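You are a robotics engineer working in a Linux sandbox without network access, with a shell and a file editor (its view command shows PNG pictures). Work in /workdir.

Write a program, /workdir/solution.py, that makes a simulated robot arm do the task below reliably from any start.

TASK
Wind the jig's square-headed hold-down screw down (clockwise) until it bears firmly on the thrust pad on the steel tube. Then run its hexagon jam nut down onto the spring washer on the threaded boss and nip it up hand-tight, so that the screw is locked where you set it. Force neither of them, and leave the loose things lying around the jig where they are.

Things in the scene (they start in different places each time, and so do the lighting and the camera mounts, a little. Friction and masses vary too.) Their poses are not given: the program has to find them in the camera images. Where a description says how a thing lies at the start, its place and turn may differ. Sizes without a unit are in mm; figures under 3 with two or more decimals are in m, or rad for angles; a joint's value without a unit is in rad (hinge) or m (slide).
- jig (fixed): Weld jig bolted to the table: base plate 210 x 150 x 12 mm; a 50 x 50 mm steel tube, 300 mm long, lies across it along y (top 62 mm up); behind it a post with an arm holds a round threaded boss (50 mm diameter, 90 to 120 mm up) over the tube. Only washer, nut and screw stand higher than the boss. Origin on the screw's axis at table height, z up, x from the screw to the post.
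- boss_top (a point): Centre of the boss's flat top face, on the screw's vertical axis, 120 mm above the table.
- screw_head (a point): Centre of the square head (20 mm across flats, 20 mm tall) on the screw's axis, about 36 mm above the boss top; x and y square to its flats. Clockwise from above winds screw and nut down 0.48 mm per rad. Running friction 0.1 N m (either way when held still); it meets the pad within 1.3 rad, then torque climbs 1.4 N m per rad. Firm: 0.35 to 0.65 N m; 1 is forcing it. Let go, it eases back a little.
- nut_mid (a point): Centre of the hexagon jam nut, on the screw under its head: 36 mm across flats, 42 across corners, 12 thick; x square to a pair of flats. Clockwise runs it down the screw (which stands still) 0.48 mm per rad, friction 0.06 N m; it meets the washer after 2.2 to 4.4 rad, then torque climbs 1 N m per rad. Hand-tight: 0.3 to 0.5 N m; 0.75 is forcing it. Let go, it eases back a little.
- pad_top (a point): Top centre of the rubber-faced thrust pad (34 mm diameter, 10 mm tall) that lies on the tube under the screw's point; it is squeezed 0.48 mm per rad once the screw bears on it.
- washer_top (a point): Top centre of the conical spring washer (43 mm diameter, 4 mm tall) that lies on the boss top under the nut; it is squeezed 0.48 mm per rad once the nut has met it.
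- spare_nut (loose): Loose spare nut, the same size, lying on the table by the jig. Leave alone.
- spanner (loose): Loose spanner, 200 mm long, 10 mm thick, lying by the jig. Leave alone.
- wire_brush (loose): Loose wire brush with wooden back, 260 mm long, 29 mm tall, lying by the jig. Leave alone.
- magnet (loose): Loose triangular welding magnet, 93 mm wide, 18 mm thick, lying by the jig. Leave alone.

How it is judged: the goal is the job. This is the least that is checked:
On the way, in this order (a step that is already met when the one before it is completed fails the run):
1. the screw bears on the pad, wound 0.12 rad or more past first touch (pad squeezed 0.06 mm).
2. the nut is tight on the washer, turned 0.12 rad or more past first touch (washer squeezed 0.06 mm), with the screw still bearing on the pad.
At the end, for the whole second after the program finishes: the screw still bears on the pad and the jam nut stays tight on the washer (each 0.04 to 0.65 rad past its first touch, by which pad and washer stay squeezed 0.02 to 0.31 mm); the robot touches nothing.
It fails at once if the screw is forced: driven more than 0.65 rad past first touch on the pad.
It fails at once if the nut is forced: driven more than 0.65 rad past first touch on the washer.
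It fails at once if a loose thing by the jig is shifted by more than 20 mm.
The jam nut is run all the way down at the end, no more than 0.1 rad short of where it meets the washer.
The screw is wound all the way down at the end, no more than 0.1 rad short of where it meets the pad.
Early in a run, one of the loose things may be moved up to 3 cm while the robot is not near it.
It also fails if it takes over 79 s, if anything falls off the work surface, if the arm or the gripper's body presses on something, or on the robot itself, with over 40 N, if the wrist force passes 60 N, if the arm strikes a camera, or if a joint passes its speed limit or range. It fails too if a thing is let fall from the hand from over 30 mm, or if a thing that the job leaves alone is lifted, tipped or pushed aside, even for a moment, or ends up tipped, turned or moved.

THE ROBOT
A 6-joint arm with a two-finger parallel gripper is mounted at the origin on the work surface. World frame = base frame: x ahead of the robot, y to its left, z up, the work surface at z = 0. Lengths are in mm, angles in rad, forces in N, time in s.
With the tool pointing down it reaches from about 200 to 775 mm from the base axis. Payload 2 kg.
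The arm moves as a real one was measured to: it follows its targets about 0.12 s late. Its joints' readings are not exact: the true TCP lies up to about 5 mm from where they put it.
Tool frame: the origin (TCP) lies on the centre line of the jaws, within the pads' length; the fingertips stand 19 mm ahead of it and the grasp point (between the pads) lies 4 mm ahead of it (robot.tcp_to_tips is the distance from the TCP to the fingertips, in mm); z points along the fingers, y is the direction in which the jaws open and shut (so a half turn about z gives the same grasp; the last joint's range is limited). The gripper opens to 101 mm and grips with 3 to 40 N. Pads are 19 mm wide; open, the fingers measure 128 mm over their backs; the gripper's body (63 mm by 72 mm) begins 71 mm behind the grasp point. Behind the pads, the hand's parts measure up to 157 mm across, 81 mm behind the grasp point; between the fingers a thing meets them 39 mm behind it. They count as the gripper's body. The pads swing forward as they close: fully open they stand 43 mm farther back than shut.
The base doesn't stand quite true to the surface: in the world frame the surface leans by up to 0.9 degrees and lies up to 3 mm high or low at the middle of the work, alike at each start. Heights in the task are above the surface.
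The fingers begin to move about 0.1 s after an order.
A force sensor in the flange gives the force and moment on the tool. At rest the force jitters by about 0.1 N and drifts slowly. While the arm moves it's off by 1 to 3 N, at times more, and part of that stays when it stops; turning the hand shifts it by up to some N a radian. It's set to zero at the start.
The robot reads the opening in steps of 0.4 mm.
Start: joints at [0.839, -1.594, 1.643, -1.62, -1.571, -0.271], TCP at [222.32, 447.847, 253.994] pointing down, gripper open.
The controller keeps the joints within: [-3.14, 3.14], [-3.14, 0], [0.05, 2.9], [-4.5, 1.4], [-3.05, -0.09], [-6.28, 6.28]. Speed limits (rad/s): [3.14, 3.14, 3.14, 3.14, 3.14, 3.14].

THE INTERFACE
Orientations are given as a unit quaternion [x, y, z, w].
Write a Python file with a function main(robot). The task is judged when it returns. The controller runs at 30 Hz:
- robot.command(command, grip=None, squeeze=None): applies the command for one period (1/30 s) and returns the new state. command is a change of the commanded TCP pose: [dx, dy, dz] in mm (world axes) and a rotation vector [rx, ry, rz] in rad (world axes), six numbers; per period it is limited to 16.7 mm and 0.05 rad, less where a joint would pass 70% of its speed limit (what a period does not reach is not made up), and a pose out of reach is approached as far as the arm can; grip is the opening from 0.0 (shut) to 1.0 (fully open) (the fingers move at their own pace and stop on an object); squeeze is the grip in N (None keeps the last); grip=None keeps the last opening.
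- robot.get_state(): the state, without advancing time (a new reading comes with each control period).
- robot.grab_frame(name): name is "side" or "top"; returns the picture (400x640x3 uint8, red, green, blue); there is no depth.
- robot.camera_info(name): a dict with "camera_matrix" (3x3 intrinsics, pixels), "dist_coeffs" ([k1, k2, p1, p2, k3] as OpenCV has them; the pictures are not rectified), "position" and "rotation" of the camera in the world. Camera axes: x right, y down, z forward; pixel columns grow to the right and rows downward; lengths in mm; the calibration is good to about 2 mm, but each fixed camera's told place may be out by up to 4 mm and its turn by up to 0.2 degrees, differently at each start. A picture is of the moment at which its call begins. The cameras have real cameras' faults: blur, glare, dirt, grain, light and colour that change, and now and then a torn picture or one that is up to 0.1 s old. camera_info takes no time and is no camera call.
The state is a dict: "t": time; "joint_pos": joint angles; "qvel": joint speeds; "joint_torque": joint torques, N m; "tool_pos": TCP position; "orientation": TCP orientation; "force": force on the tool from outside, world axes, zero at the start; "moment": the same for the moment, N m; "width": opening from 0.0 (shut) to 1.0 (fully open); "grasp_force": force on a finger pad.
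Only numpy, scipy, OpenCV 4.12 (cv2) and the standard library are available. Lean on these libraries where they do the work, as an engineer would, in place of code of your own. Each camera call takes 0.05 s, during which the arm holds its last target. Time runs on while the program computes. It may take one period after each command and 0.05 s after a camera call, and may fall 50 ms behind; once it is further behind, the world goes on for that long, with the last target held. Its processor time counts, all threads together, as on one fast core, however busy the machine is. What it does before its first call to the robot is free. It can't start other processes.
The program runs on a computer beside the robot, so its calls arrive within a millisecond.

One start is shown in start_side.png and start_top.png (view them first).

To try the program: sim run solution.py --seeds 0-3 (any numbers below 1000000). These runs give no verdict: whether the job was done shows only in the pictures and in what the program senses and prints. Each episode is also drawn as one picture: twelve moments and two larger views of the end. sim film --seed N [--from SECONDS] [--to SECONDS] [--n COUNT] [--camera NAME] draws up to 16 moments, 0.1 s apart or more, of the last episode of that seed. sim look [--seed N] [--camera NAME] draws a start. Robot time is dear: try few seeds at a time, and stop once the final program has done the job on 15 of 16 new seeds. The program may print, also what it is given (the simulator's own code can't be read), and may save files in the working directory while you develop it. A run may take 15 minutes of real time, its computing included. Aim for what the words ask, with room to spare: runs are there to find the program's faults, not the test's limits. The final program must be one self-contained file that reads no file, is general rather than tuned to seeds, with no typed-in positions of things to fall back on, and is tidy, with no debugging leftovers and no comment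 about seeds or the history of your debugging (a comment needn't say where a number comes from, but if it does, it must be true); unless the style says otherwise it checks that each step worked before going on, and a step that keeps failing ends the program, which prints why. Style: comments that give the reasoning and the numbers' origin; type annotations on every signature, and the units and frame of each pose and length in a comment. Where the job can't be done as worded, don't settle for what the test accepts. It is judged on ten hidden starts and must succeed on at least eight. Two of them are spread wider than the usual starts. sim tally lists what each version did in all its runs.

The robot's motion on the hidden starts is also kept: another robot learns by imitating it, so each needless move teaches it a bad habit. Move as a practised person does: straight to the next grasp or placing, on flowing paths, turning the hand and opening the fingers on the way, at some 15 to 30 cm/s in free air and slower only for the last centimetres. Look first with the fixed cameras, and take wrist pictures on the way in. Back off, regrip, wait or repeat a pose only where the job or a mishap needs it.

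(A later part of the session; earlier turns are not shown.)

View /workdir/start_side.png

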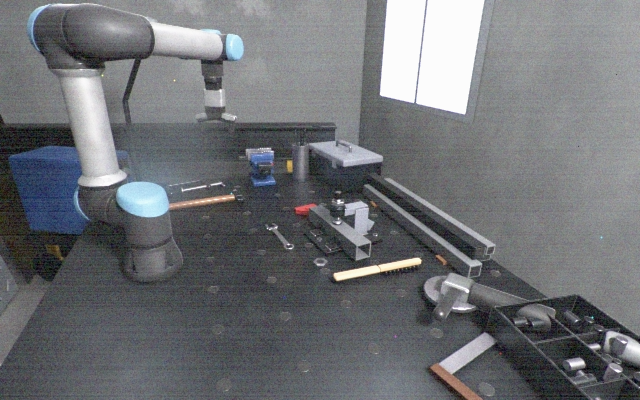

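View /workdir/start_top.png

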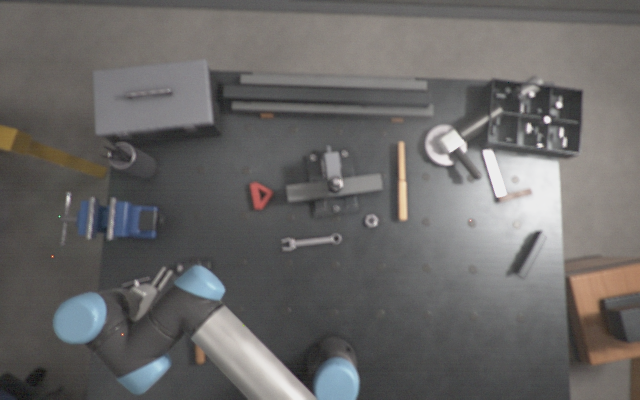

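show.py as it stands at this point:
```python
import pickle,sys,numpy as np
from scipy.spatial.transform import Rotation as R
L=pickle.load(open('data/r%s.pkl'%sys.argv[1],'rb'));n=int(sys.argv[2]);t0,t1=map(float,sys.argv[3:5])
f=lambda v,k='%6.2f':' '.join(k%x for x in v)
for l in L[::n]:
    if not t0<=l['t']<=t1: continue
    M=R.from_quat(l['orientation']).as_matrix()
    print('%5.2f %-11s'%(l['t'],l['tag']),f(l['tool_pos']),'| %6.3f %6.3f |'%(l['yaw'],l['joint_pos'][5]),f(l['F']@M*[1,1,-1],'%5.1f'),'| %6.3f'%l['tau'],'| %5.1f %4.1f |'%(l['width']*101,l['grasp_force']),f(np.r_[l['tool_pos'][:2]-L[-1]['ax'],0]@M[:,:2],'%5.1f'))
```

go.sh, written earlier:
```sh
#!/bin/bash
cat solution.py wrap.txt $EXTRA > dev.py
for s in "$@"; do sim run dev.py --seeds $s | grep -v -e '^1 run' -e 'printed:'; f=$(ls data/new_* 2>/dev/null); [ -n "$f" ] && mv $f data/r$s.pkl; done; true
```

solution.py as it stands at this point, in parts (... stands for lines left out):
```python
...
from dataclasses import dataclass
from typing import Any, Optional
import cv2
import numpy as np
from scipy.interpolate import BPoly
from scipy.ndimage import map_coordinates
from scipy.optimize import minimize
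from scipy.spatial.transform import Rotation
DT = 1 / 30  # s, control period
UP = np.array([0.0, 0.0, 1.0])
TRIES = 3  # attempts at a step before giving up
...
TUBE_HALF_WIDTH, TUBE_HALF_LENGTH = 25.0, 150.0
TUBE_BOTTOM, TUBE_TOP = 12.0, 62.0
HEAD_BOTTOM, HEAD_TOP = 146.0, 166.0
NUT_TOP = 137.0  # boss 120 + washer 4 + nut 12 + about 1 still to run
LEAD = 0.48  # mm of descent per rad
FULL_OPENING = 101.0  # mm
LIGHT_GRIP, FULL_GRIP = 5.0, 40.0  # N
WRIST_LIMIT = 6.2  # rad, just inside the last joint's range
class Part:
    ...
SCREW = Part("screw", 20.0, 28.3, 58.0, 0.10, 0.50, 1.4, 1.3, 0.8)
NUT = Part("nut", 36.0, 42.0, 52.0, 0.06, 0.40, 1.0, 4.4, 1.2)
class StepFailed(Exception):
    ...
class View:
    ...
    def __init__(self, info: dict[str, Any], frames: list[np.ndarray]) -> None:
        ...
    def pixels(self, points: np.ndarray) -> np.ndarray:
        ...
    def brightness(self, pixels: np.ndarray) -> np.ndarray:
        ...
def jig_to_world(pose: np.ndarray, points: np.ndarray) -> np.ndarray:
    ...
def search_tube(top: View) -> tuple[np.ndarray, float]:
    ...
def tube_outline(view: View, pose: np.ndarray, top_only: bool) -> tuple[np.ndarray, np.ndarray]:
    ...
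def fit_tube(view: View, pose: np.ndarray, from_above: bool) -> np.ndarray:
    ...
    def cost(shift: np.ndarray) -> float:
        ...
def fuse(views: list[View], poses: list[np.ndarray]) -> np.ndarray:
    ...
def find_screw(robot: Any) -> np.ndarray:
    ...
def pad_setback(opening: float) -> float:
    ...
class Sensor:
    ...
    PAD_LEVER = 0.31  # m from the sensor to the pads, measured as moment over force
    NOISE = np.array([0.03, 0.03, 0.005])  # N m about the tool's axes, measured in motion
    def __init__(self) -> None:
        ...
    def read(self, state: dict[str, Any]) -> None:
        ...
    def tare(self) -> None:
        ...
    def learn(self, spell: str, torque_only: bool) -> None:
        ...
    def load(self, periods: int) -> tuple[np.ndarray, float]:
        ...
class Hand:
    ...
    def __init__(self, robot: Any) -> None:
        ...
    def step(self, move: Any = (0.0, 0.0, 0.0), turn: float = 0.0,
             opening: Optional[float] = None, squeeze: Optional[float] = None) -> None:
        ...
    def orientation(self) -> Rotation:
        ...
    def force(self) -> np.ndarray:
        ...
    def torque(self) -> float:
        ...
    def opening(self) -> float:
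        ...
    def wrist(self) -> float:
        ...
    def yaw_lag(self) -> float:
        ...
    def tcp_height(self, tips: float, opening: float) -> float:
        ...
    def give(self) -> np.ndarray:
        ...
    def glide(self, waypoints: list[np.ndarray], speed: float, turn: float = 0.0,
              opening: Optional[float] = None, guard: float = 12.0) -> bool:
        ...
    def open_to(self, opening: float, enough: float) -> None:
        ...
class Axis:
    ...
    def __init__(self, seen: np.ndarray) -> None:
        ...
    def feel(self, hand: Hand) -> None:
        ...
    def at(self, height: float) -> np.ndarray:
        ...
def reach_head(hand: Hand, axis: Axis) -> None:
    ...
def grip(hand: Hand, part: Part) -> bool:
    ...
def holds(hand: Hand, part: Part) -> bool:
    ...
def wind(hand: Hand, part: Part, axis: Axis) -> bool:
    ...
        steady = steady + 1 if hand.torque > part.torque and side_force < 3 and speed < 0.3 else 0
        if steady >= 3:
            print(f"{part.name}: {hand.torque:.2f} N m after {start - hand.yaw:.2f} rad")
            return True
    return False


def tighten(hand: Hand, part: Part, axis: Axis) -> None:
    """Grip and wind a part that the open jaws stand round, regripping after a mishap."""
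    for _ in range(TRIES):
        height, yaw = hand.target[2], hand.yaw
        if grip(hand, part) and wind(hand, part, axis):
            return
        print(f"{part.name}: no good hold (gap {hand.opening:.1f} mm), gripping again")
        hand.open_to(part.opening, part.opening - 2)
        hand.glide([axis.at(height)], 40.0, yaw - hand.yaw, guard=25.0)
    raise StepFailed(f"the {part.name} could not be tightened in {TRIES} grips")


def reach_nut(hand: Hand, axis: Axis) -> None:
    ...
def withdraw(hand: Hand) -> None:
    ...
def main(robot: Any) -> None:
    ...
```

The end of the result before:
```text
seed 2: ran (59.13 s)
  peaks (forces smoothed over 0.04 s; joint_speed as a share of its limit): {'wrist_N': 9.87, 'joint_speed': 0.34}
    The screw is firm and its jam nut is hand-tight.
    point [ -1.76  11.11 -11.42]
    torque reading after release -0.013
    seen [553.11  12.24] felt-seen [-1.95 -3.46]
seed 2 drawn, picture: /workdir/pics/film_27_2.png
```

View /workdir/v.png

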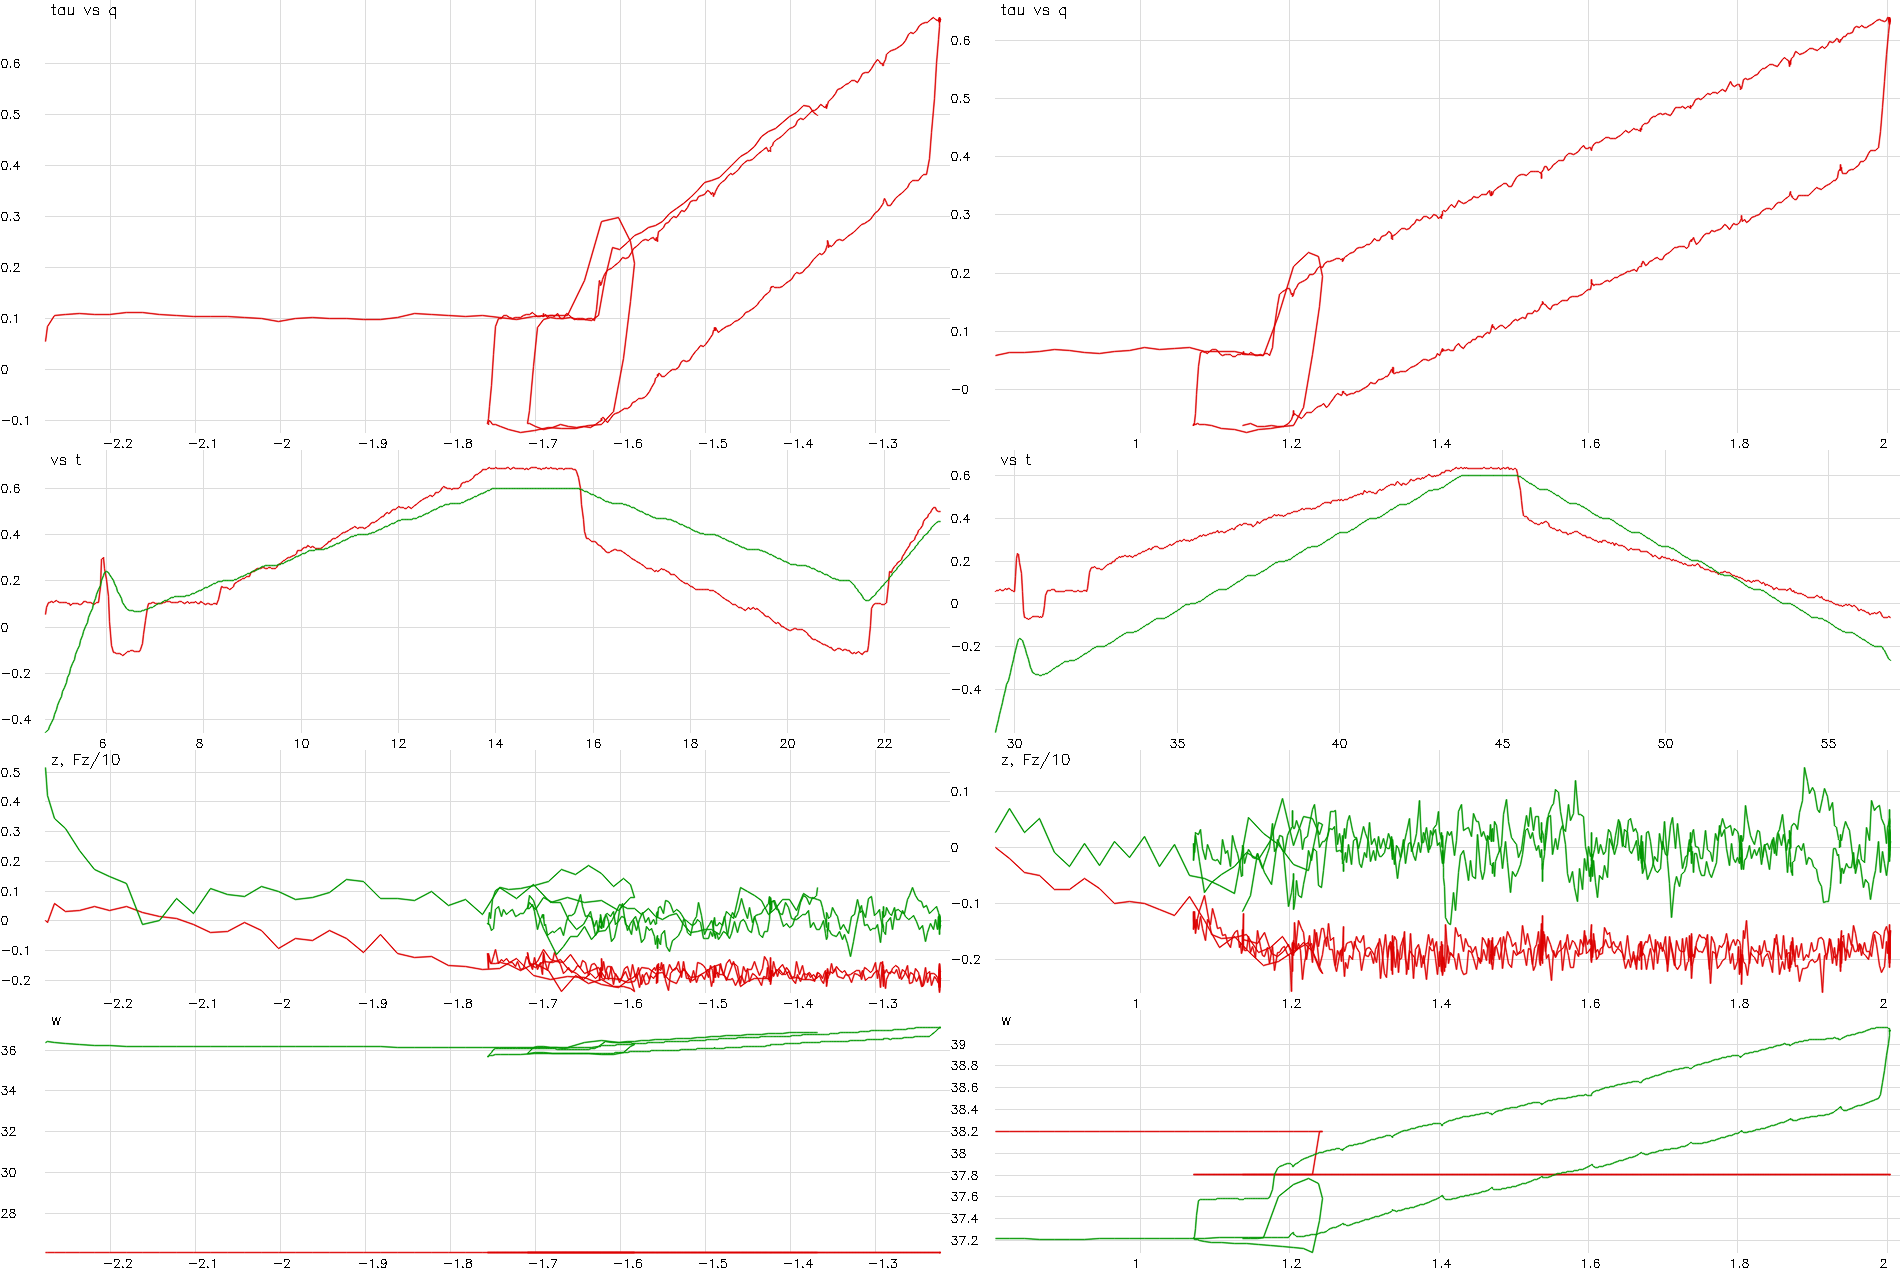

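```bash
cd /workdir; cat > audit3.txt <<'E'
def back(hand,n,w,**k):
    for i in range(n): hand.step(hand.give()*[1,1,0],w*DT,**k)
def gauge(hand,w):
    back(hand,14,0,opening=w,squeeze=40);t0=hand.torque
    for i in range(400):
        back(hand,1,-.15 if np.linalg.norm(hand.force[:2])<1 and hand.torque-t0<.02 else -.02)
        if hand.torque-t0>.05 and np.linalg.norm(hand.force[:2])<1:break
    q=hand.wrist-(hand.torque-t0)/10;back(hand,8,.3);return q
def calib(hand,part):
    while hand.torque>-.04:back(hand,1,.4)
    back(hand,22,.4)
    while hand.torque<.04:back(hand,1,-.3)
    back(hand,6,-.15);T=[]
    while len(T)<12 or hand.torque<np.median(T,0)[1]+.04:
        back(hand,1,-.15);T.append((hand.wrist,hand.torque))
    q=hand.wrist-hand.torque/10-.003
    while hand.torque>-.04:back(hand,1,.4)
    back(hand,25,.4);return q
def _main(robot):
    axis=Axis(find_screw(robot));hand=Hand(robot)
    reach_head(hand,axis);tighten(hand,SCREW,axis);zs=hand.target[2];ys=hand.yaw;print('screw gap',hand.opening,'q',hand.wrist)
    hand.open_to(33,32);hand.glide([axis.at(zs)],30.,.2);back(hand,8,0);hand.sensor.tare()
    a=gauge(hand,22.5);back(hand,90,0);b=gauge(hand,22.5)
    reach_nut(hand,axis);tighten(hand,NUT,axis);zn=hand.target[2];yn=hand.yaw;wn=hand.opening;print('nut gap',wn,'q',hand.wrist)
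    hand.open_to(52,50);hand.glide([axis.at(zs)],30.);hand.glide([axis.at(zs)],30.,ys+.2-hand.yaw);back(hand,8,0);hand.sensor.tare()
    c=gauge(hand,22.5);back(hand,90,0);d=gauge(hand,22.5)
    hand.open_to(52,50);hand.glide([axis.at(zs)],30.,yn+.35-hand.yaw);hand.glide([axis.at(zn+.5)],30.);back(hand,8,0);hand.sensor.tare()
    n=gauge(hand,wn+2.4);n0=calib(hand,NUT);print('nut rest',n-n0,n,n0)
    hand.open_to(52,50);hand.glide([axis.at(zs)],30.);hand.glide([axis.at(zs)],30.,ys+.2-hand.yaw);back(hand,8,0);hand.sensor.tare()
    e=gauge(hand,22.5);s0=calib(hand,SCREW);print('screw rest: released, +4s, after nut, +4s, nut loosened',[round(float(x-s0),3) for x in(a,b,c,d,e)],s0)
    _wd(hand)
E
EXTRA=audit3.txt ./go.sh 1
```

```text
seed 1: ran (55.53 s)
  peaks (forces smoothed over 0.04 s; joint_speed as a share of its limit): {'wrist_N': 9.7, 'joint_speed': 0.41}
    screw: 0.51 N m after 0.96 rad
    screw gap 18.70904761904762 q -1.322592
    nut: 0.40 N m after 3.15 rad
    nut gap 36.63855158730159 q 1.704072
    nut rest 0.02230118222527211 1.3731902150866333 1.3508890328613612
    screw rest: released, +4s, after nut, +4s, nut loosened [0.062, 0.035, 0.039, 0.024, 0.011] -1.3962139687386932
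    seen [543.26  54.04] felt-seen [ 1.   -7.41]
seed 1 drawn, picture: /workdir/pics/film_28_1.png
```

```bash
cd /workdir; python show.py 1 2 6.3 15.5
```

```text
 6.33 wind        546.75  52.77 167.80 |  0.061 -1.334 |  -0.3   1.5   1.8 |  0.497 |  18.7 35.3 |   6.6  -0.0
 6.40 wind        546.83  52.74 167.80 |  0.055 -1.326 |  -0.2   1.3   2.3 |  0.513 |  18.7 35.3 |   6.6   0.0
 6.47 _main.o     546.84  52.75 167.79 |  0.053 -1.320 |  -0.2   1.1   1.6 |  0.506 |  18.7 35.2 |   6.6  -0.0
 6.53 _main.o     546.86  52.70 167.77 |  0.053 -1.316 |  -0.1   1.0   1.7 |  0.493 |  18.7 35.2 |   6.6  -0.0
 6.60 _main.o     546.71  52.73 167.63 |  0.053 -1.314 |   0.1   0.0  -0.1 |  0.009 |  25.7  0.0 |   6.6  -0.2
 6.67 _main.o     546.70  52.76 167.59 |  0.053 -1.314 |   0.0   0.0   0.5 |  0.013 |  32.7  0.0 |   6.6  -0.2
 6.73 _main.g     546.71  52.70 167.60 |  0.066 -1.314 |   0.1   0.0   0.2 |  0.010 |  33.1  0.0 |   6.6  -0.1
 6.80 _main.g     546.60  52.48 167.57 |  0.098 -1.323 |   0.1   0.1  -0.5 |  0.011 |  33.1  0.0 |   6.3  -0.1
 6.87 _main.g     546.32  51.86 167.55 |  0.142 -1.346 |   0.1   0.0  -0.1 |  0.015 |  33.1  0.0 |   5.6  -0.0
 6.93 _main.g     545.89  50.78 167.56 |  0.187 -1.383 |   0.0   0.0   0.1 |  0.010 |  33.1  0.0 |   4.5   0.1
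 7.00 _main.g     545.36  49.51 167.60 |  0.226 -1.427 |   0.0   0.1   0.3 |  0.004 |  33.1  0.0 |   3.1   0.2
 7.07 _main.g     544.86  48.27 167.61 |  0.250 -1.469 |  -0.0   0.0   0.1 |  0.017 |  33.1  0.0 |   1.7   0.2
 7.13 back        544.44  47.39 167.56 |  0.253 -1.500 |  -0.1   0.0   0.8 |  0.010 |  33.1  0.0 |   0.8   0.0
 7.20 back        544.24  46.89 167.58 |  0.253 -1.516 |  -0.0   0.0  -0.1 |  0.012 |  33.1  0.0 |   0.2  -0.1
 7.27 back        544.19  46.69 167.58 |  0.253 -1.522 |   0.0   0.0   0.0 |  0.013 |  33.1  0.0 |   0.0  -0.1
 7.33 back        544.17  46.67 167.59 |  0.253 -1.524 |   0.0   0.0   0.1 |  0.012 |  33.1  0.0 |   0.0  -0.1
 7.40 back        544.13  46.69 167.54 |  0.253 -1.525 |   0.0  -0.0   0.2 |  0.004 |  33.1  0.0 |   0.0  -0.1
 7.47 back        544.17  46.64 167.60 |  0.253 -1.525 |  -0.0  -0.0   0.4 |  0.004 |  33.1  0.0 |  -0.0  -0.1
 7.53 back        544.15  46.68 167.58 |  0.253 -1.525 |   0.0   0.0  -0.2 |  0.007 |  25.7  0.0 |   0.0  -0.1
 7.60 back        544.19  46.66 167.57 |  0.253 -1.525 |  -0.0   0.4   0.6 |  0.003 |  22.6  0.2 |   0.0  -0.1
 7.67 back        544.23  46.64 167.63 |  0.253 -1.525 |  -0.0   0.4   0.4 |  0.003 |  22.6  0.1 |   0.0  -0.0
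 7.73 back        544.21  46.65 167.60 |  0.253 -1.525 |   0.0   0.3   0.5 |  0.001 |  22.6  0.1 |   0.0  -0.0
 7.80 back        544.25  46.63 167.66 |  0.253 -1.525 |   0.0   0.3   0.8 |  0.005 |  22.6  0.1 |   0.0  -0.0
 7.87 back        544.23  46.64 167.58 |  0.248 -1.525 |   0.0   0.3   0.6 |  0.006 |  22.6  0.1 |   0.0  -0.0
 7.93 back        544.24  46.66 167.62 |  0.238 -1.522 |   0.1   0.2   0.7 |  0.004 |  22.6  0.1 |   0.0  -0.0
 8.00 back        544.25  46.64 167.58 |  0.228 -1.515 |   0.3   0.2   1.0 |  0.004 |  22.6  0.1 |   0.0  -0.0
 8.07 back        544.29  46.70 167.63 |  0.218 -1.506 |   0.3   0.1   0.8 |  0.005 |  22.6  0.1 |   0.1   0.0
 8.13 back        544.28  46.71 167.62 |  0.208 -1.497 |   0.3   0.1   0.8 |  0.003 |  22.6  0.1 |   0.1   0.0
 8.20 back        544.28  46.74 167.61 |  0.198 -1.487 |   0.3   0.0   0.5 |  0.001 |  22.6  0.1 |   0.1  -0.0
 8.27 back        544.29  46.75 167.59 |  0.188 -1.477 |   0.3   0.0   0.2 |  0.005 |  22.6  0.1 |   0.1   0.0
 8.33 back        544.31  46.77 167.61 |  0.178 -1.467 |   0.3  -0.0   0.6 | -0.006 |  22.6  0.1 |   0.2   0.0
 8.40 back        544.29  46.74 167.59 |  0.168 -1.457 |   0.3  -0.0   0.6 | -0.001 |  22.6  0.1 |   0.1   0.0
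 8.47 back        544.30  46.76 167.57 |  0.158 -1.447 |   0.3  -0.0   0.3 |  0.008 |  22.6  0.1 |   0.1   0.0
 8.53 back        544.30  46.77 167.59 |  0.148 -1.437 |   0.3   0.0   0.5 |  0.011 |  22.6  0.1 |   0.1   0.0
 8.60 back        544.34  46.82 167.62 |  0.138 -1.427 |   0.3   0.0   0.3 |  0.001 |  22.6  0.1 |   0.2   0.0
 8.67 back        544.32  46.84 167.60 |  0.128 -1.417 |   0.3   0.0   0.5 |  0.004 |  22.6  0.1 |   0.2  -0.0
 8.73 back        544.32  46.83 167.59 |  0.118 -1.407 |   0.3  -0.0   0.1 |  0.005 |  22.6  0.1 |   0.2  -0.0
 8.80 back        544.32  46.83 167.61 |  0.108 -1.397 |   0.4  -0.0   0.2 |  0.010 |  22.6  0.1 |   0.2  -0.0
 8.87 back        544.33  46.85 167.59 |  0.098 -1.387 |   0.3   0.0   1.0 |  0.006 |  22.6  0.1 |   0.2   0.0
 8.93 back        544.35  46.88 167.59 |  0.088 -1.376 |   0.3  -0.0   0.1 |  0.005 |  22.6  0.2 |   0.3   0.0
 9.00 back        544.33  46.90 167.60 |  0.078 -1.366 |   0.1  -0.3   0.4 |  0.010 |  22.6  0.4 |   0.3  -0.0
 9.07 back        544.29  46.87 167.60 |  0.068 -1.356 |  -0.1  -0.6   0.5 |  0.012 |  22.6  0.6 |   0.2  -0.1
 9.13 back        544.25  46.89 167.58 |  0.058 -1.346 |  -0.3  -0.8   1.0 |  0.008 |  22.6  0.8 |   0.2  -0.1
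 9.20 back        544.24  46.91 167.58 |  0.048 -1.336 |  -0.1  -0.7   1.2 |  0.034 |  22.6  1.6 |   0.3  -0.1
 9.27 back        544.23  46.95 167.59 |  0.047 -1.327 |   0.1  -0.4   0.3 |  0.080 |  22.6  2.7 |   0.3  -0.1
 9.33 back        544.20  46.92 167.57 |  0.067 -1.324 |   0.3  -0.2   0.5 |  0.106 |  22.6  3.0 |   0.2  -0.2
 9.40 back        544.20  46.96 167.59 |  0.087 -1.332 |   0.0  -0.2  -0.1 |  0.055 |  22.6  1.9 |   0.3  -0.2
 9.47 back        544.20  46.93 167.59 |  0.107 -1.348 |  -0.3  -0.2   0.4 | -0.012 |  22.6  0.7 |   0.3  -0.2
 9.53 back        544.17  46.87 167.60 |  0.127 -1.367 |  -0.6  -0.0   0.6 | -0.010 |  22.6  0.3 |   0.2  -0.2
 9.60 back        544.18  46.86 167.60 |  0.127 -1.384 |  -0.6  -0.0   1.0 | -0.004 |  22.6  0.2 |   0.2  -0.2
 9.67 back        544.17  46.85 167.60 |  0.127 -1.393 |  -0.5   0.0   0.9 | -0.002 |  22.6  0.2 |   0.2  -0.2
 9.73 back        544.15  46.83 167.60 |  0.127 -1.397 |  -0.5   0.1   1.2 | -0.003 |  22.6  0.2 |   0.2  -0.2
 9.80 back        544.16  46.78 167.61 |  0.127 -1.398 |  -0.4   0.1   1.3 | -0.002 |  22.6  0.2 |   0.1  -0.1
 9.87 back        544.15  46.78 167.62 |  0.127 -1.399 |  -0.4   0.1   1.0 | -0.001 |  22.6  0.2 |   0.1  -0.2
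 9.93 back        544.13  46.77 167.58 |  0.127 -1.399 |  -0.3   0.1   1.1 |  0.002 |  22.6  0.2 |   0.1  -0.2
10.00 back        544.16  46.76 167.63 |  0.127 -1.399 |  -0.2   0.1   0.9 | -0.001 |  22.6  0.2 |   0.1  -0.1
10.07 back        544.15  46.74 167.64 |  0.127 -1.399 |  -0.1   0.1   0.8 |  0.005 |  22.6  0.2 |   0.1  -0.1
10.13 back        544.15  46.76 167.64 |  0.127 -1.399 |  -0.1   0.1   1.1 | -0.002 |  22.6  0.2 |   0.1  -0.1
10.20 back        544.15  46.76 167.62 |  0.127 -1.399 |  -0.1   0.1   1.1 | -0.004 |  22.6  0.2 |   0.1  -0.1
10.27 back        544.16  46.73 167.64 |  0.127 -1.399 |  -0.1   0.0   0.8 |  0.003 |  22.6  0.2 |   0.1  -0.1
10.33 back        544.18  46.74 167.64 |  0.127 -1.399 |  -0.1   0.0   0.8 | -0.004 |  22.6  0.2 |   0.1  -0.1
10.40 back        544.15  46.70 167.61 |  0.127 -1.399 |  -0.1   0.0   1.0 | -0.005 |  22.6  0.2 |   0.0  -0.1
10.47 back        544.16  46.71 167.61 |  0.127 -1.399 |  -0.1   0.0   0.9 |  0.001 |  22.6  0.2 |   0.0  -0.1
10.53 back        544.15  46.73 167.60 |  0.127 -1.399 |  -0.1   0.0   0.8 |  0.003 |  22.6  0.2 |   0.1  -0.1
10.60 back        544.15  46.70 167.58 |  0.127 -1.399 |  -0.1   0.0   1.0 |  0.001 |  22.6  0.2 |   0.0  -0.1
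10.67 back        544.15  46.70 167.60 |  0.127 -1.399 |  -0.1   0.0   1.2 | -0.000 |  22.6  0.2 |   0.0  -0.1
10.73 back        544.15  46.71 167.61 |  0.127 -1.399 |  -0.1  -0.0   1.1 | -0.002 |  22.6  0.2 |   0.0  -0.1
10.80 back        544.14  46.70 167.63 |  0.127 -1.399 |  -0.1  -0.0   1.0 | -0.002 |  22.6  0.2 |   0.0  -0.1
10.87 back        544.17  46.72 167.62 |  0.127 -1.399 |  -0.1   0.0   0.8 |  0.000 |  22.6  0.2 |   0.1  -0.1
10.93 back        544.16  46.67 167.65 |  0.127 -1.399 |  -0.1   0.0   0.9 | -0.001 |  22.6  0.2 |   0.0  -0.1
11.00 back        544.17  46.67 167.64 |  0.127 -1.399 |  -0.1   0.0   0.9 |  0.002 |  22.6  0.2 |   0.0  -0.1
11.07 back        544.18  46.69 167.64 |  0.127 -1.399 |  -0.1   0.0   1.0 |  0.004 |  22.6  0.2 |   0.0  -0.1
11.13 back        544.19  46.67 167.62 |  0.127 -1.399 |  -0.1   0.0   1.3 | -0.000 |  22.6  0.2 |   0.0  -0.1
11.20 back        544.16  46.68 167.65 |  0.127 -1.399 |  -0.1   0.0   1.0 | -0.000 |  22.6  0.2 |   0.0  -0.1
11.27 back        544.15  46.67 167.61 |  0.127 -1.399 |  -0.1   0.0   0.8 |  0.002 |  22.6  0.2 |  -0.0  -0.1
11.33 back        544.15  46.67 167.62 |  0.127 -1.399 |  -0.1   0.0   1.0 |  0.004 |  22.6  0.2 |   0.0  -0.1
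11.40 back        544.15  46.66 167.61 |  0.127 -1.399 |  -0.1   0.0   1.1 |  0.001 |  22.6  0.2 |  -0.0  -0.1
11.47 back        544.15  46.63 167.61 |  0.127 -1.399 |  -0.1   0.0   0.9 |  0.001 |  22.6  0.2 |  -0.0  -0.1
11.53 back        544.17  46.65 167.62 |  0.127 -1.399 |  -0.1  -0.0   1.0 | -0.003 |  22.6  0.2 |  -0.0  -0.1
11.60 back        544.15  46.65 167.61 |  0.127 -1.399 |  -0.1  -0.0   1.0 | -0.003 |  22.6  0.2 |  -0.0  -0.1
11.67 back        544.15  46.67 167.62 |  0.127 -1.399 |  -0.1  -0.0   0.7 | -0.002 |  22.6  0.2 |   0.0  -0.1
11.73 back        544.14  46.65 167.61 |  0.127 -1.399 |  -0.1   0.0   0.7 | -0.001 |  22.6  0.2 |  -0.0  -0.1
11.80 back        544.13  46.61 167.61 |  0.127 -1.399 |  -0.1   0.0   0.9 | -0.001 |  22.6  0.2 |  -0.1  -0.1
11.87 back        544.15  46.63 167.62 |  0.127 -1.399 |  -0.1  -0.0   0.8 | -0.001 |  22.6  0.2 |  -0.0  -0.1
11.93 back        544.13  46.65 167.62 |  0.127 -1.399 |  -0.0   0.0   0.9 | -0.004 |  22.6  0.2 |  -0.0  -0.1
12.00 back        544.13  46.62 167.62 |  0.127 -1.399 |  -0.0   0.0   0.7 |  0.005 |  22.6  0.2 |  -0.1  -0.1
12.07 back        544.13  46.65 167.61 |  0.127 -1.399 |  -0.0   0.0   0.9 |  0.001 |  22.6  0.2 |  -0.0  -0.1
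12.13 back        544.12  46.66 167.59 |  0.127 -1.399 |  -0.0   0.0   0.9 | -0.005 |  22.6  0.2 |  -0.0  -0.1
12.20 back        544.16  46.60 167.62 |  0.127 -1.399 |   0.0  -0.0   0.6 | -0.005 |  22.6  0.2 |  -0.1  -0.1
12.27 back        544.14  46.62 167.64 |  0.127 -1.399 |   0.0   0.0   0.7 | -0.002 |  22.6  0.2 |  -0.0  -0.1
12.33 back        544.15  46.64 167.61 |  0.127 -1.399 |   0.0  -0.0   1.0 | -0.001 |  22.6  0.2 |  -0.0  -0.1
12.40 back        544.14  46.64 167.62 |  0.127 -1.399 |   0.0  -0.0   1.0 |  0.001 |  22.6  0.2 |  -0.0  -0.1
12.47 back        544.13  46.63 167.59 |  0.127 -1.399 |   0.0   0.0   1.0 | -0.000 |  22.6  0.2 |  -0.0  -0.1
12.53 back        544.16  46.62 167.59 |  0.127 -1.399 |   0.1   0.0   0.8 |  0.003 |  22.6  0.2 |  -0.0  -0.1
12.60 back        544.14  46.64 167.60 |  0.127 -1.399 |   0.1   0.0   1.1 |  0.001 |  22.6  0.2 |  -0.0  -0.1
12.67 back        544.14  46.64 167.63 |  0.127 -1.399 |   0.1   0.0   0.9 |  0.002 |  22.6  0.2 |  -0.0  -0.1
12.73 back        544.14  46.64 167.60 |  0.127 -1.399 |   0.1  -0.0   1.1 |  0.002 |  22.6  0.2 |  -0.0  -0.1
12.80 back        544.15  46.69 167.63 |  0.127 -1.399 |   0.1  -0.0   1.1 |  0.001 |  22.6  0.2 |   0.0  -0.1
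12.87 back        544.17  46.66 167.63 |  0.127 -1.399 |   0.1   0.0   1.0 |  0.001 |  22.6  0.2 |   0.0  -0.1
12.93 back        544.16  46.67 167.65 |  0.127 -1.399 |   0.1  -0.0   0.9 | -0.001 |  22.6  0.2 |   0.0  -0.1
13.00 back        544.15  46.69 167.62 |  0.127 -1.399 |   0.1  -0.0   1.0 |  0.000 |  22.6  0.2 |   0.0  -0.1
13.07 back        544.16  46.69 167.64 |  0.117 -1.398 |   0.1  -0.0   1.1 | -0.001 |  22.6  0.2 |   0.0  -0.1
13.13 back        544.16  46.69 167.66 |  0.107 -1.393 |   0.3  -0.0   1.3 | -0.002 |  22.6  0.2 |   0.0  -0.1
13.20 back        544.15  46.78 167.63 |  0.097 -1.385 |   0.4  -0.0   1.1 |  0.007 |  22.6  0.2 |   0.1  -0.1
13.27 back        544.16  46.74 167.61 |  0.087 -1.375 |   0.2  -0.2   0.8 |  0.009 |  22.6  0.4 |   0.1  -0.1
13.33 back        544.14  46.76 167.61 |  0.077 -1.365 |   0.2  -0.4   0.9 |  0.020 |  22.6  0.9 |   0.1  -0.2
13.40 back        544.14  46.79 167.62 |  0.075 -1.356 |   0.3  -0.3   1.2 |  0.051 |  22.6  1.8 |   0.1  -0.2
13.47 back        544.12  46.78 167.59 |  0.095 -1.353 |   0.3  -0.2   1.2 |  0.072 |  22.6  2.1 |   0.1  -0.2
13.53 back        544.12  46.79 167.63 |  0.115 -1.361 |  -0.0  -0.2   0.9 |  0.029 |  22.6  1.2 |   0.1  -0.2
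13.60 back        544.09  46.76 167.60 |  0.135 -1.377 |  -0.5  -0.1   0.6 | -0.007 |  22.6  0.4 |   0.1  -0.2
13.67 back        544.12  46.69 167.66 |  0.155 -1.396 |  -0.6  -0.0   0.6 | -0.000 |  22.6  0.3 |   0.0  -0.1
13.73 reach_nut.o 544.09  46.70 167.60 |  0.155 -1.413 |  -0.6   0.0   0.2 | -0.002 |  22.6  0.2 |   0.0  -0.2
13.80 reach_nut.o 544.11  46.69 167.62 |  0.155 -1.422 |  -0.0  -0.0  -0.6 | -0.001 |  25.3  0.0 |   0.0  -0.2
13.87 reach_nut.o 544.10  46.73 167.57 |  0.155 -1.426 |  -0.0   0.0  -0.7 |  0.003 |  31.6  0.0 |   0.0  -0.2
13.93 reach_nut   544.10  46.73 167.55 |  0.155 -1.427 |  -0.0  -0.0  -0.7 |  0.000 |  31.6  0.0 |   0.0  -0.2
14.00 reach_nut   544.14  46.65 167.58 |  0.155 -1.428 |  -0.0   0.0  -0.6 |  0.003 |  31.6  0.0 |  -0.0  -0.1
14.07 reach_nut   544.17  46.66 167.54 |  0.155 -1.428 |  -0.0   0.0   0.4 |  0.005 |  31.6  0.0 |   0.0  -0.1
14.13 reach_nut   544.18  46.69 167.13 |  0.155 -1.428 |   0.0   0.0   0.2 |  0.002 |  31.6  0.0 |   0.0  -0.1
14.20 reach_nut   544.16  46.68 166.44 |  0.155 -1.428 |   0.0   0.0   0.7 |  0.004 |  31.6  0.0 |   0.0  -0.1
14.27 reach_nut   544.15  46.67 165.66 |  0.155 -1.428 |   0.0   0.0   0.7 | -0.002 |  31.6  0.0 |   0.0  -0.1
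14.33 reach_nut   544.17  46.69 164.86 |  0.155 -1.428 |   0.0   0.0   0.9 |  0.002 |  31.6  0.0 |   0.0  -0.1
14.40 reach_nut   544.14  46.65 164.08 |  0.155 -1.428 |   0.0   0.0   0.9 |  0.003 |  31.6  0.0 |  -0.0  -0.1
14.47 reach_nut   544.15  46.66 163.26 |  0.155 -1.428 |   0.0   0.0   0.3 |  0.001 |  31.6  0.0 |  -0.0  -0.1
14.53 reach_nut   544.15  46.65 162.47 |  0.155 -1.428 |   0.0  -0.0   0.6 | -0.005 |  31.6  0.0 |  -0.0  -0.1
14.60 reach_nut   544.14  46.73 161.68 |  0.155 -1.428 |   0.0   0.0   0.6 |  0.002 |  31.6  0.0 |   0.1  -0.1
14.67 reach_nut   544.15  46.64 160.86 |  0.155 -1.428 |  -0.0   0.0   0.9 |  0.003 |  31.6  0.0 |  -0.0  -0.1
14.73 reach_nut   544.16  46.68 160.08 |  0.155 -1.428 |   0.0   0.0   1.2 | -0.006 |  31.6  0.0 |   0.0  -0.1
14.80 reach_nut   544.14  46.68 159.28 |  0.155 -1.428 |   0.0   0.0   0.9 | -0.005 |  31.6  0.0 |   0.0  -0.1
14.87 reach_nut   544.13  46.67 158.48 |  0.155 -1.428 |   0.0   0.0   0.8 | -0.007 |  31.6  0.0 |   0.0  -0.1
14.93 reach_nut   544.14  46.69 157.68 |  0.155 -1.428 |   0.0   0.0   1.2 |  0.002 |  31.6  0.0 |   0.0  -0.1
15.00 reach_nut   544.18  46.67 156.91 |  0.155 -1.428 |  -0.2   0.3   3.7 | -0.008 |  31.6  1.4 |   0.0  -0.1
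15.07 reach_nut.o 544.35  46.63 156.68 |  0.155 -1.428 |  -0.8  -1.6   7.8 | -0.019 |  31.6  3.5 |   0.0   0.1
15.13 reach_nut.o 544.18  46.67 156.83 |  0.155 -1.428 |  -0.0  -0.1   1.4 | -0.012 |  34.7  0.0 |   0.0  -0.1
15.20 reach_nut.o 544.18  46.67 156.86 |  0.155 -1.428 |  -0.0   0.0   1.2 | -0.001 |  42.9  0.0 |   0.0  -0.1
15.27 reach_nut.g 544.18  46.65 156.89 |  0.155 -1.428 |  -0.0   0.0   1.3 | -0.007 |  51.1  0.0 |  -0.0  -0.1
15.33 reach_nut.g 544.19  46.69 156.81 |  0.155 -1.428 |   0.0  -0.0   0.9 | -0.004 |  51.8  0.0 |   0.0  -0.1
15.40 reach_nut.g 544.19  46.70 156.07 |  0.155 -1.428 |  -0.0   0.0   1.2 | -0.008 |  51.8  0.0 |   0.0  -0.1
15.47 reach_nut.g 544.21  46.66 154.64 |  0.155 -1.428 |  -0.0   0.0   1.1 | -0.006 |  51.8  0.0 |   0.0  -0.1
```

```bash
cd /workdir; cat > audit3.txt <<'E'
def back(hand,n,w,**k):
    for i in range(n): hand.step((0,0,0),w*DT,**k)
def goto(hand,p,yaw):
    hand.glide([np.append(p[:2],max(p[2],hand.target[2]))+[0,0,1e-3]],60.,yaw-hand.yaw);
    if abs(hand.target[2]-p[2])>.1:hand.glide([p],60.)
    back(hand,5,0)
def gauge(hand,w,lim,leave=True):
    hand.sensor.tare();back(hand,10,0,opening=w,squeeze=40);T=[];g0=hand.state['grasp_force']
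    for i in range(400):
        back(hand,1,-.2 if hand.state['grasp_force']<g0+.15 else -.05);T.append((hand.wrist,hand.torque))
        if hand.torque>lim:break
    T=np.array(T[-4:]);q=np.mean(T[:,0]-T[:,1]/10);print('   gauge',round(q,3),'g0',round(g0,2),'F',hand.force)
    if leave:hand.open_to(w+12,w+10)
    return q
def calib(hand,part):
    while hand.torque>-.04:back(hand,1,.5)
    back(hand,14,.5)
    while hand.torque<.03:back(hand,1,-.4)
    back(hand,5,-.1);T=[]
    while len(T)<12 or hand.torque<np.median(T,0)[1]+.035:
        back(hand,1,-.12);T.append((hand.wrist,hand.torque))
    q=hand.wrist-hand.torque/10-.002;print('   calib',len(T),np.median(T,0)[1])
    if part is NUT:
        while hand.torque>-.04:back(hand,1,.5)
        back(hand,20,.5)
    return q
def _main(robot):
    axis=Axis(find_screw(robot));hand=Hand(robot)
    reach_head(hand,axis);tighten(hand,SCREW,axis);ps=axis.at(hand.target[2]);ys=hand.yaw+.12;print('screw gap',hand.opening,'q',hand.wrist)
    hand.open_to(36,34);S=[]
    for k in range(2): goto(hand,ps,ys);S.append(gauge(hand,24.5,.07))
    hand.step(opening=24);back(hand,0,0);hand.state['width']=.24
    goto(hand,ps,ys);reach_nut(hand,axis);tighten(hand,NUT,axis);pn=axis.at(hand.target[2]+.7);yn=hand.yaw+.3;print('nut gap',hand.opening,'q',hand.wrist)
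    hand.open_to(52,50);goto(hand,pn,yn);n=gauge(hand,40.3,.07);goto(hand,pn,yn);hand.glide([ps],60.)
    for k in range(2): goto(hand,ps,ys);S.append(gauge(hand,24.5,.07))
    hand.open_to(52,50);goto(hand,pn,yn);n2=gauge(hand,40.3,.07,False);n0=calib(hand,NUT);print('nut rest',n-n0,n2-n0)
    hand.open_to(52,50);hand.glide([ps],60.);goto(hand,ps,ys)
    S.append(gauge(hand,24.5,.07,False));s0=calib(hand,SCREW);print('screw rest: released x2, after nut x2, nut loosened',np.round(np.array(S)-s0,3).tolist())
    _wd(hand)
E
EXTRA=audit3.txt ./go.sh 1
```

```text
seed 1: ran (53.73 s)
  peaks (forces smoothed over 0.04 s; joint_speed as a share of its limit): {'wrist_N': 11.01, 'joint_speed': 0.41}
    screw: 0.51 N m after 0.96 rad
    screw gap 18.70904761904762 q -1.322592
       gauge -1.208 g0 0.0 F [-0.18 -0.04 -0.06]
       gauge -1.216 g0 0.0 F [-0.22 -0.07 -0.29]
    nut: 0.41 N m after 3.18 rad
    nut gap 36.248779761904764 q 1.719552
       gauge 1.509 g0 0.0 F [-0.55 -0.48 -0.24]
       gauge -1.232 g0 0.0 F [-0.53 -0.19 -0.01]
       gauge -1.235 g0 0.0 F [-0.54 -0.26 -0.18]
       gauge 1.438 g0 1.28 F [-0.83 -0.51  0.63]
       calib 53 0.05465260883915175
    nut rest 0.0773140084872892 0.006261936837787863
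       gauge -1.255 g0 0.0 F [-0.53 -0.25  1.18]
       calib 48 0.10314561505309901
    screw rest: released x2, after nut x2, nut loosened [0.054, 0.046, 0.03, 0.027, 0.007]
    seen [543.26  54.04] felt-seen [ 0.99 -7.41]
seed 1 drawn, picture: /workdir/pics/film_29_1.png
```

```bash
cd /workdir; python - <<'E'
s=open('solution.py').read()
s=s.replace('''def tighten(''','''def ease_off(hand: Hand) -> None:
    """Let the hand give to the part's spring-back before letting go."""
    for _ in range(45):
        speed = min(0.45, 0.08 + 2.5 * (hand.torque - 0.05))
        if hand.torque < 0.05:
            return
        hand.step(hand.give(), speed * DT)


def tighten(''')
s=s.replace('''wind(hand, part, axis):
            return
''','''wind(hand, part, axis):
            ease_off(hand)
            return
''')
open('solution.py','w').write(s)
s=open('audit3.txt').read()
s=s.replace('ys=hand.yaw+.12','ys=hand.yaw').replace('yn=hand.yaw+.3','yn=hand.yaw+.1')
open('audit3.txt','w').write(s)
E
EXTRA=audit3.txt ./go.sh 1;  python show.py 1 1 0 99 | grep -B2 -A7 ease_off
```

```text
seed 1: ran (54.4 s)
  peaks (forces smoothed over 0.04 s; joint_speed as a share of its limit): {'wrist_N': 9.7, 'joint_speed': 0.41}
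    screw: 0.51 N m after 0.96 rad
    screw gap 18.70904761904762 q -1.387512
       gauge -1.202 g0 0.0 F [-0.15 -0.04  0.23]
       gauge -1.216 g0 0.0 F [-0.23 -0.13  0.48]
    nut: 0.41 N m after 3.18 rad
    nut gap 36.63855158730159 q 1.5510840000000001
       gauge 1.502 g0 0.0 F [-0.56 -0.51  0.7 ]
       gauge -1.23 g0 0.0 F [-0.5  -0.16  0.28]
       gauge -1.234 g0 0.0 F [-0.5  -0.17  0.39]
       gauge 1.443 g0 1.53 F [-0.89 -0.42  1.74]
       calib 53 0.05286113932838339
    nut rest 0.08059742210279719 0.022191415113484325
       gauge -1.253 g0 0.0 F [-0.5  -0.18  0.25]
       calib 47 0.10261660437889779
    screw rest: released x2, after nut x2, nut loosened [0.062, 0.048, 0.034, 0.029, 0.011]
    seen [543.26  54.04] felt-seen [ 1.   -7.42]
seed 1 drawn, picture: /workdir/pics/film_30_1.png
 6.40 wind        546.83  52.74 167.80 |  0.055 -1.326 |  -0.2   1.3   2.3 |  0.513 |  18.7 35.3 |   6.6   0.0
 6.43 wind        546.84  52.77 167.81 |  0.053 -1.323 |  -0.2   1.2   2.0 |  0.512 |  18.7 35.2 |   6.7  -0.0
 6.47 ease_off    546.84  52.75 167.79 |  0.068 -1.320 |  -0.2   1.1   1.6 |  0.501 |  18.7 35.2 |   6.7  -0.0
 6.50 ease_off    546.88  52.72 167.80 |  0.083 -1.320 |  -0.2   0.9   1.8 |  0.473 |  18.7 35.3 |   6.6   0.0
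 6.53 ease_off    546.85  52.69 167.78 |  0.098 -1.325 |  -0.4   0.4   2.0 |  0.368 |  18.7 35.6 |   6.6   0.0
 6.57 ease_off    546.87  52.70 167.78 |  0.113 -1.334 |  -0.4  -0.2   2.4 |  0.202 |  18.7 35.9 |   6.6   0.1
 6.60 ease_off    546.81  52.67 167.79 |  0.128 -1.345 |  -0.4  -1.0   2.6 |  0.094 |  18.7 36.1 |   6.6   0.1
 6.63 ease_off    546.81  52.70 167.82 |  0.134 -1.357 |  -0.4  -1.7   3.5 |  0.064 |  18.7 36.1 |   6.6   0.2
 6.67 ease_off    546.75  52.74 167.81 |  0.138 -1.370 |  -0.4  -2.2   4.3 |  0.054 |  18.7 36.2 |   6.6   0.2
 6.70 ease_off    546.68  52.74 167.78 |  0.141 -1.380 |  -0.3  -2.4   3.9 |  0.050 |  18.7 36.2 |   6.6   0.2
 6.73 ease_off    546.66  52.74 167.83 |  0.144 -1.388 |  -0.3  -2.4   3.4 |  0.045 |  18.7 36.2 |   6.6   0.3
 6.77 _main.o     546.60  52.79 167.81 |  0.144 -1.393 |  -0.2  -2.2   3.2 |  0.046 |  18.7 36.1 |   6.6   0.2
 6.80 _main.o     546.57  52.76 167.82 |  0.144 -1.398 |  -0.1  -2.0   2.2 |  0.054 |  18.7 36.1 |   6.6   0.2
 6.83 _main.o     546.55  52.79 167.83 |  0.144 -1.400 |  -0.0  -1.9   2.3 |  0.060 |  18.7 36.1 |   6.6   0.2
 6.87 _main.o     546.53  52.80 167.75 |  0.144 -1.402 |  -0.2  -0.3  -0.0 |  0.037 |  21.8  0.1 |   6.6   0.2
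 6.90 _main.o     546.58  52.73 167.77 |  0.144 -1.403 |   0.0   0.1  -0.0 |  0.014 |  25.7  0.0 |   6.5   0.3
 6.93 _main.o     546.60  52.71 167.73 |  0.144 -1.403 |  -0.0   0.0  -0.0 |  0.018 |  30.0  0.0 |   6.5   0.3
 6.97 _main.o     546.60  52.70 167.72 |  0.144 -1.404 |   0.0   0.0   0.5 |  0.014 |  34.3  0.0 |   6.5   0.3
--
18.63 wind        544.25  46.18 146.20 | -3.033  1.744 |   0.1  -0.0   0.5 |  0.406 |  36.6 38.5 |   0.4  -0.1
18.67 wind        544.24  46.20 146.16 | -3.037  1.749 |   0.1  -0.0   0.5 |  0.408 |  36.6 38.5 |   0.4  -0.1
18.70 ease_off    544.23  46.17 146.18 | -3.022  1.753 |   0.0  -0.0   0.7 |  0.410 |  36.6 38.5 |   0.4  -0.1
18.73 ease_off    544.23  46.19 146.18 | -3.007  1.754 |   0.0  -0.0   0.3 |  0.398 |  36.6 38.4 |   0.4  -0.1
18.77 ease_off    544.24  46.21 146.19 | -2.992  1.750 |   0.0  -0.0   0.4 |  0.350 |  36.6 38.1 |   0.4  -0.1
18.80 ease_off    544.24  46.17 146.19 | -2.977  1.742 |  -0.1  -0.1   0.1 |  0.256 |  36.6 37.6 |   0.4  -0.1
18.83 ease_off    544.22  46.19 146.19 | -2.962  1.732 |  -0.1  -0.1   0.8 |  0.170 |  36.6 37.4 |   0.4  -0.1
18.87 ease_off    544.25  46.17 146.22 | -2.949  1.719 |  -0.2  -0.1   1.0 |  0.122 |  36.6 37.3 |   0.4  -0.1
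18.90 ease_off    544.25  46.17 146.23 | -2.940  1.706 |  -0.2  -0.1   0.9 |  0.100 |  36.6 37.2 |   0.4  -0.1
18.93 ease_off    544.27  46.18 146.21 | -2.934  1.693 |  -0.2  -0.1   0.9 |  0.096 |  36.6 37.2 |   0.4  -0.1
18.97 ease_off    544.26  46.17 146.23 | -2.927  1.682 |  -0.2  -0.1   0.2 |  0.098 |  36.6 37.2 |   0.4  -0.1
19.00 ease_off    544.25  46.18 146.20 | -2.920  1.673 |  -0.2  -0.2   0.1 |  0.100 |  36.6 37.2 |   0.4  -0.1
19.03 ease_off    544.24  46.22 146.19 | -2.914  1.665 |  -0.2  -0.2   0.2 |  0.099 |  36.6 37.2 |   0.4  -0.1
19.07 ease_off    544.28  46.21 146.22 | -2.907  1.657 |  -0.2  -0.2  -0.1 |  0.092 |  36.6 37.2 |   0.4  -0.1
19.10 ease_off    544.27  46.18 146.19 | -2.901  1.650 |  -0.2  -0.1  -0.1 |  0.087 |  36.6 37.2 |   0.4  -0.1
19.13 ease_off    544.29  46.21 146.22 | -2.895  1.643 |  -0.2  -0.1   0.2 |  0.086 |  36.6 37.2 |   0.4  -0.1
19.17 ease_off    544.26  46.20 146.21 | -2.889  1.636 |  -0.2  -0.1   0.5 |  0.087 |  36.6 37.2 |   0.4  -0.1
19.20 ease_off    544.29  46.22 146.22 | -2.883  1.630 |  -0.2  -0.1   0.6 |  0.087 |  36.6 37.1 |   0.4  -0.1
19.23 ease_off    544.27  46.19 146.20 | -2.878  1.624 |  -0.2  -0.0   0.2 |  0.079 |  36.6 37.1 |   0.4  -0.1
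19.27 ease_off    544.31  46.19 146.25 | -2.873  1.618 |  -0.2  -0.1   0.0 |  0.075 |  36.6 37.1 |   0.4  -0.1
19.30 ease_off    544.28  46.21 146.19 | -2.868  1.612 |  -0.2  -0.0  -0.3 |  0.076 |  36.6 37.1 |   0.4  -0.1
19.33 ease_off    544.27  46.24 146.21 | -2.863  1.607 |  -0.2  -0.1   0.1 |  0.078 |  36.6 37.1 |   0.4  -0.1
19.37 ease_off    544.29  46.23 146.21 | -2.858  1.601 |  -0.2  -0.0  -0.2 |  0.073 |  36.6 37.1 |   0.4  -0.1
19.40 ease_off    544.29  46.26 146.17 | -2.853  1.596 |  -0.2  -0.0  -0.2 |  0.066 |  36.6 37.1 |   0.3  -0.1
19.43 ease_off    544.29  46.26 146.19 | -2.849  1.591 |  -0.2  -0.0  -0.0 |  0.070 |  36.6 37.1 |   0.3  -0.1
19.47 ease_off    544.31  46.25 146.22 | -2.845  1.587 |  -0.3  -0.0   0.1 |  0.069 |  36.6 37.1 |   0.3  -0.1
19.50 ease_off    544.30  46.23 146.23 | -2.841  1.582 |  -0.2   0.0   0.5 |  0.069 |  36.6 37.1 |   0.4  -0.1
19.53 ease_off    544.28  46.25 146.21 | -2.837  1.578 |  -0.2   0.0  -0.2 |  0.063 |  36.6 37.1 |   0.4  -0.1
19.57 ease_off    544.29  46.27 146.21 | -2.833  1.573 |  -0.3  -0.0   0.1 |  0.058 |  36.6 37.0 |   0.3  -0.1
19.60 ease_off    544.30  46.27 146.22 | -2.830  1.569 |  -0.2   0.0   0.4 |  0.059 |  36.6 37.0 |   0.3  -0.1
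19.63 ease_off    544.28  46.27 146.21 | -2.826  1.565 |  -0.2   0.0  -0.0 |  0.056 |  36.6 37.0 |   0.3  -0.1
19.67 ease_off    544.31  46.26 146.21 | -2.823  1.561 |  -0.2   0.0   0.2 |  0.054 |  36.6 37.0 |   0.3  -0.1
19.70 ease_off    544.31  46.27 146.24 | -2.820  1.558 |  -0.2  -0.0   0.5 |  0.054 |  36.6 37.0 |   0.3  -0.1
19.73 ease_off    544.30  46.27 146.20 | -2.817  1.554 |  -0.1   0.0   0.1 |  0.054 |  36.6 37.0 |   0.3  -0.1
19.77 ease_off    544.30  46.28 146.21 | -2.814  1.551 |  -0.1  -0.0  -0.5 |  0.047 |  36.6 37.0 |   0.3  -0.1
19.80 _main.o     544.30  46.29 146.20 | -2.814  1.548 |  -0.1  -0.0   0.0 |  0.042 |  36.6 37.0 |   0.3  -0.1
19.83 _main.o     544.30  46.28 146.24 | -2.814  1.545 |  -0.1  -0.0  -0.3 |  0.045 |  36.6 37.0 |   0.3  -0.1
19.87 _main.o     544.31  46.27 146.22 | -2.814  1.544 |  -0.1  -0.0  -0.4 |  0.048 |  36.6 37.0 |   0.3  -0.1
19.90 _main.o     544.16  46.30 146.00 | -2.814  1.543 |   0.1   0.0  -0.9 |  0.012 |  39.8  0.0 |   0.3   0.1
19.93 _main.o     544.22  46.27 146.09 | -2.814  1.542 |   0.1  -0.1   0.4 | -0.025 |  43.7  0.0 |   0.3  -0.0
19.97 _main.o     544.27  46.26 146.15 | -2.814  1.542 |   0.1  -0.1   0.5 | -0.026 |  47.9  0.0 |   0.3  -0.1
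20.00 _main.o     544.33  46.26 146.16 | -2.814  1.541 |   0.1  -0.1   0.2 | -0.023 |  51.4  0.0 |   0.3  -0.1
```

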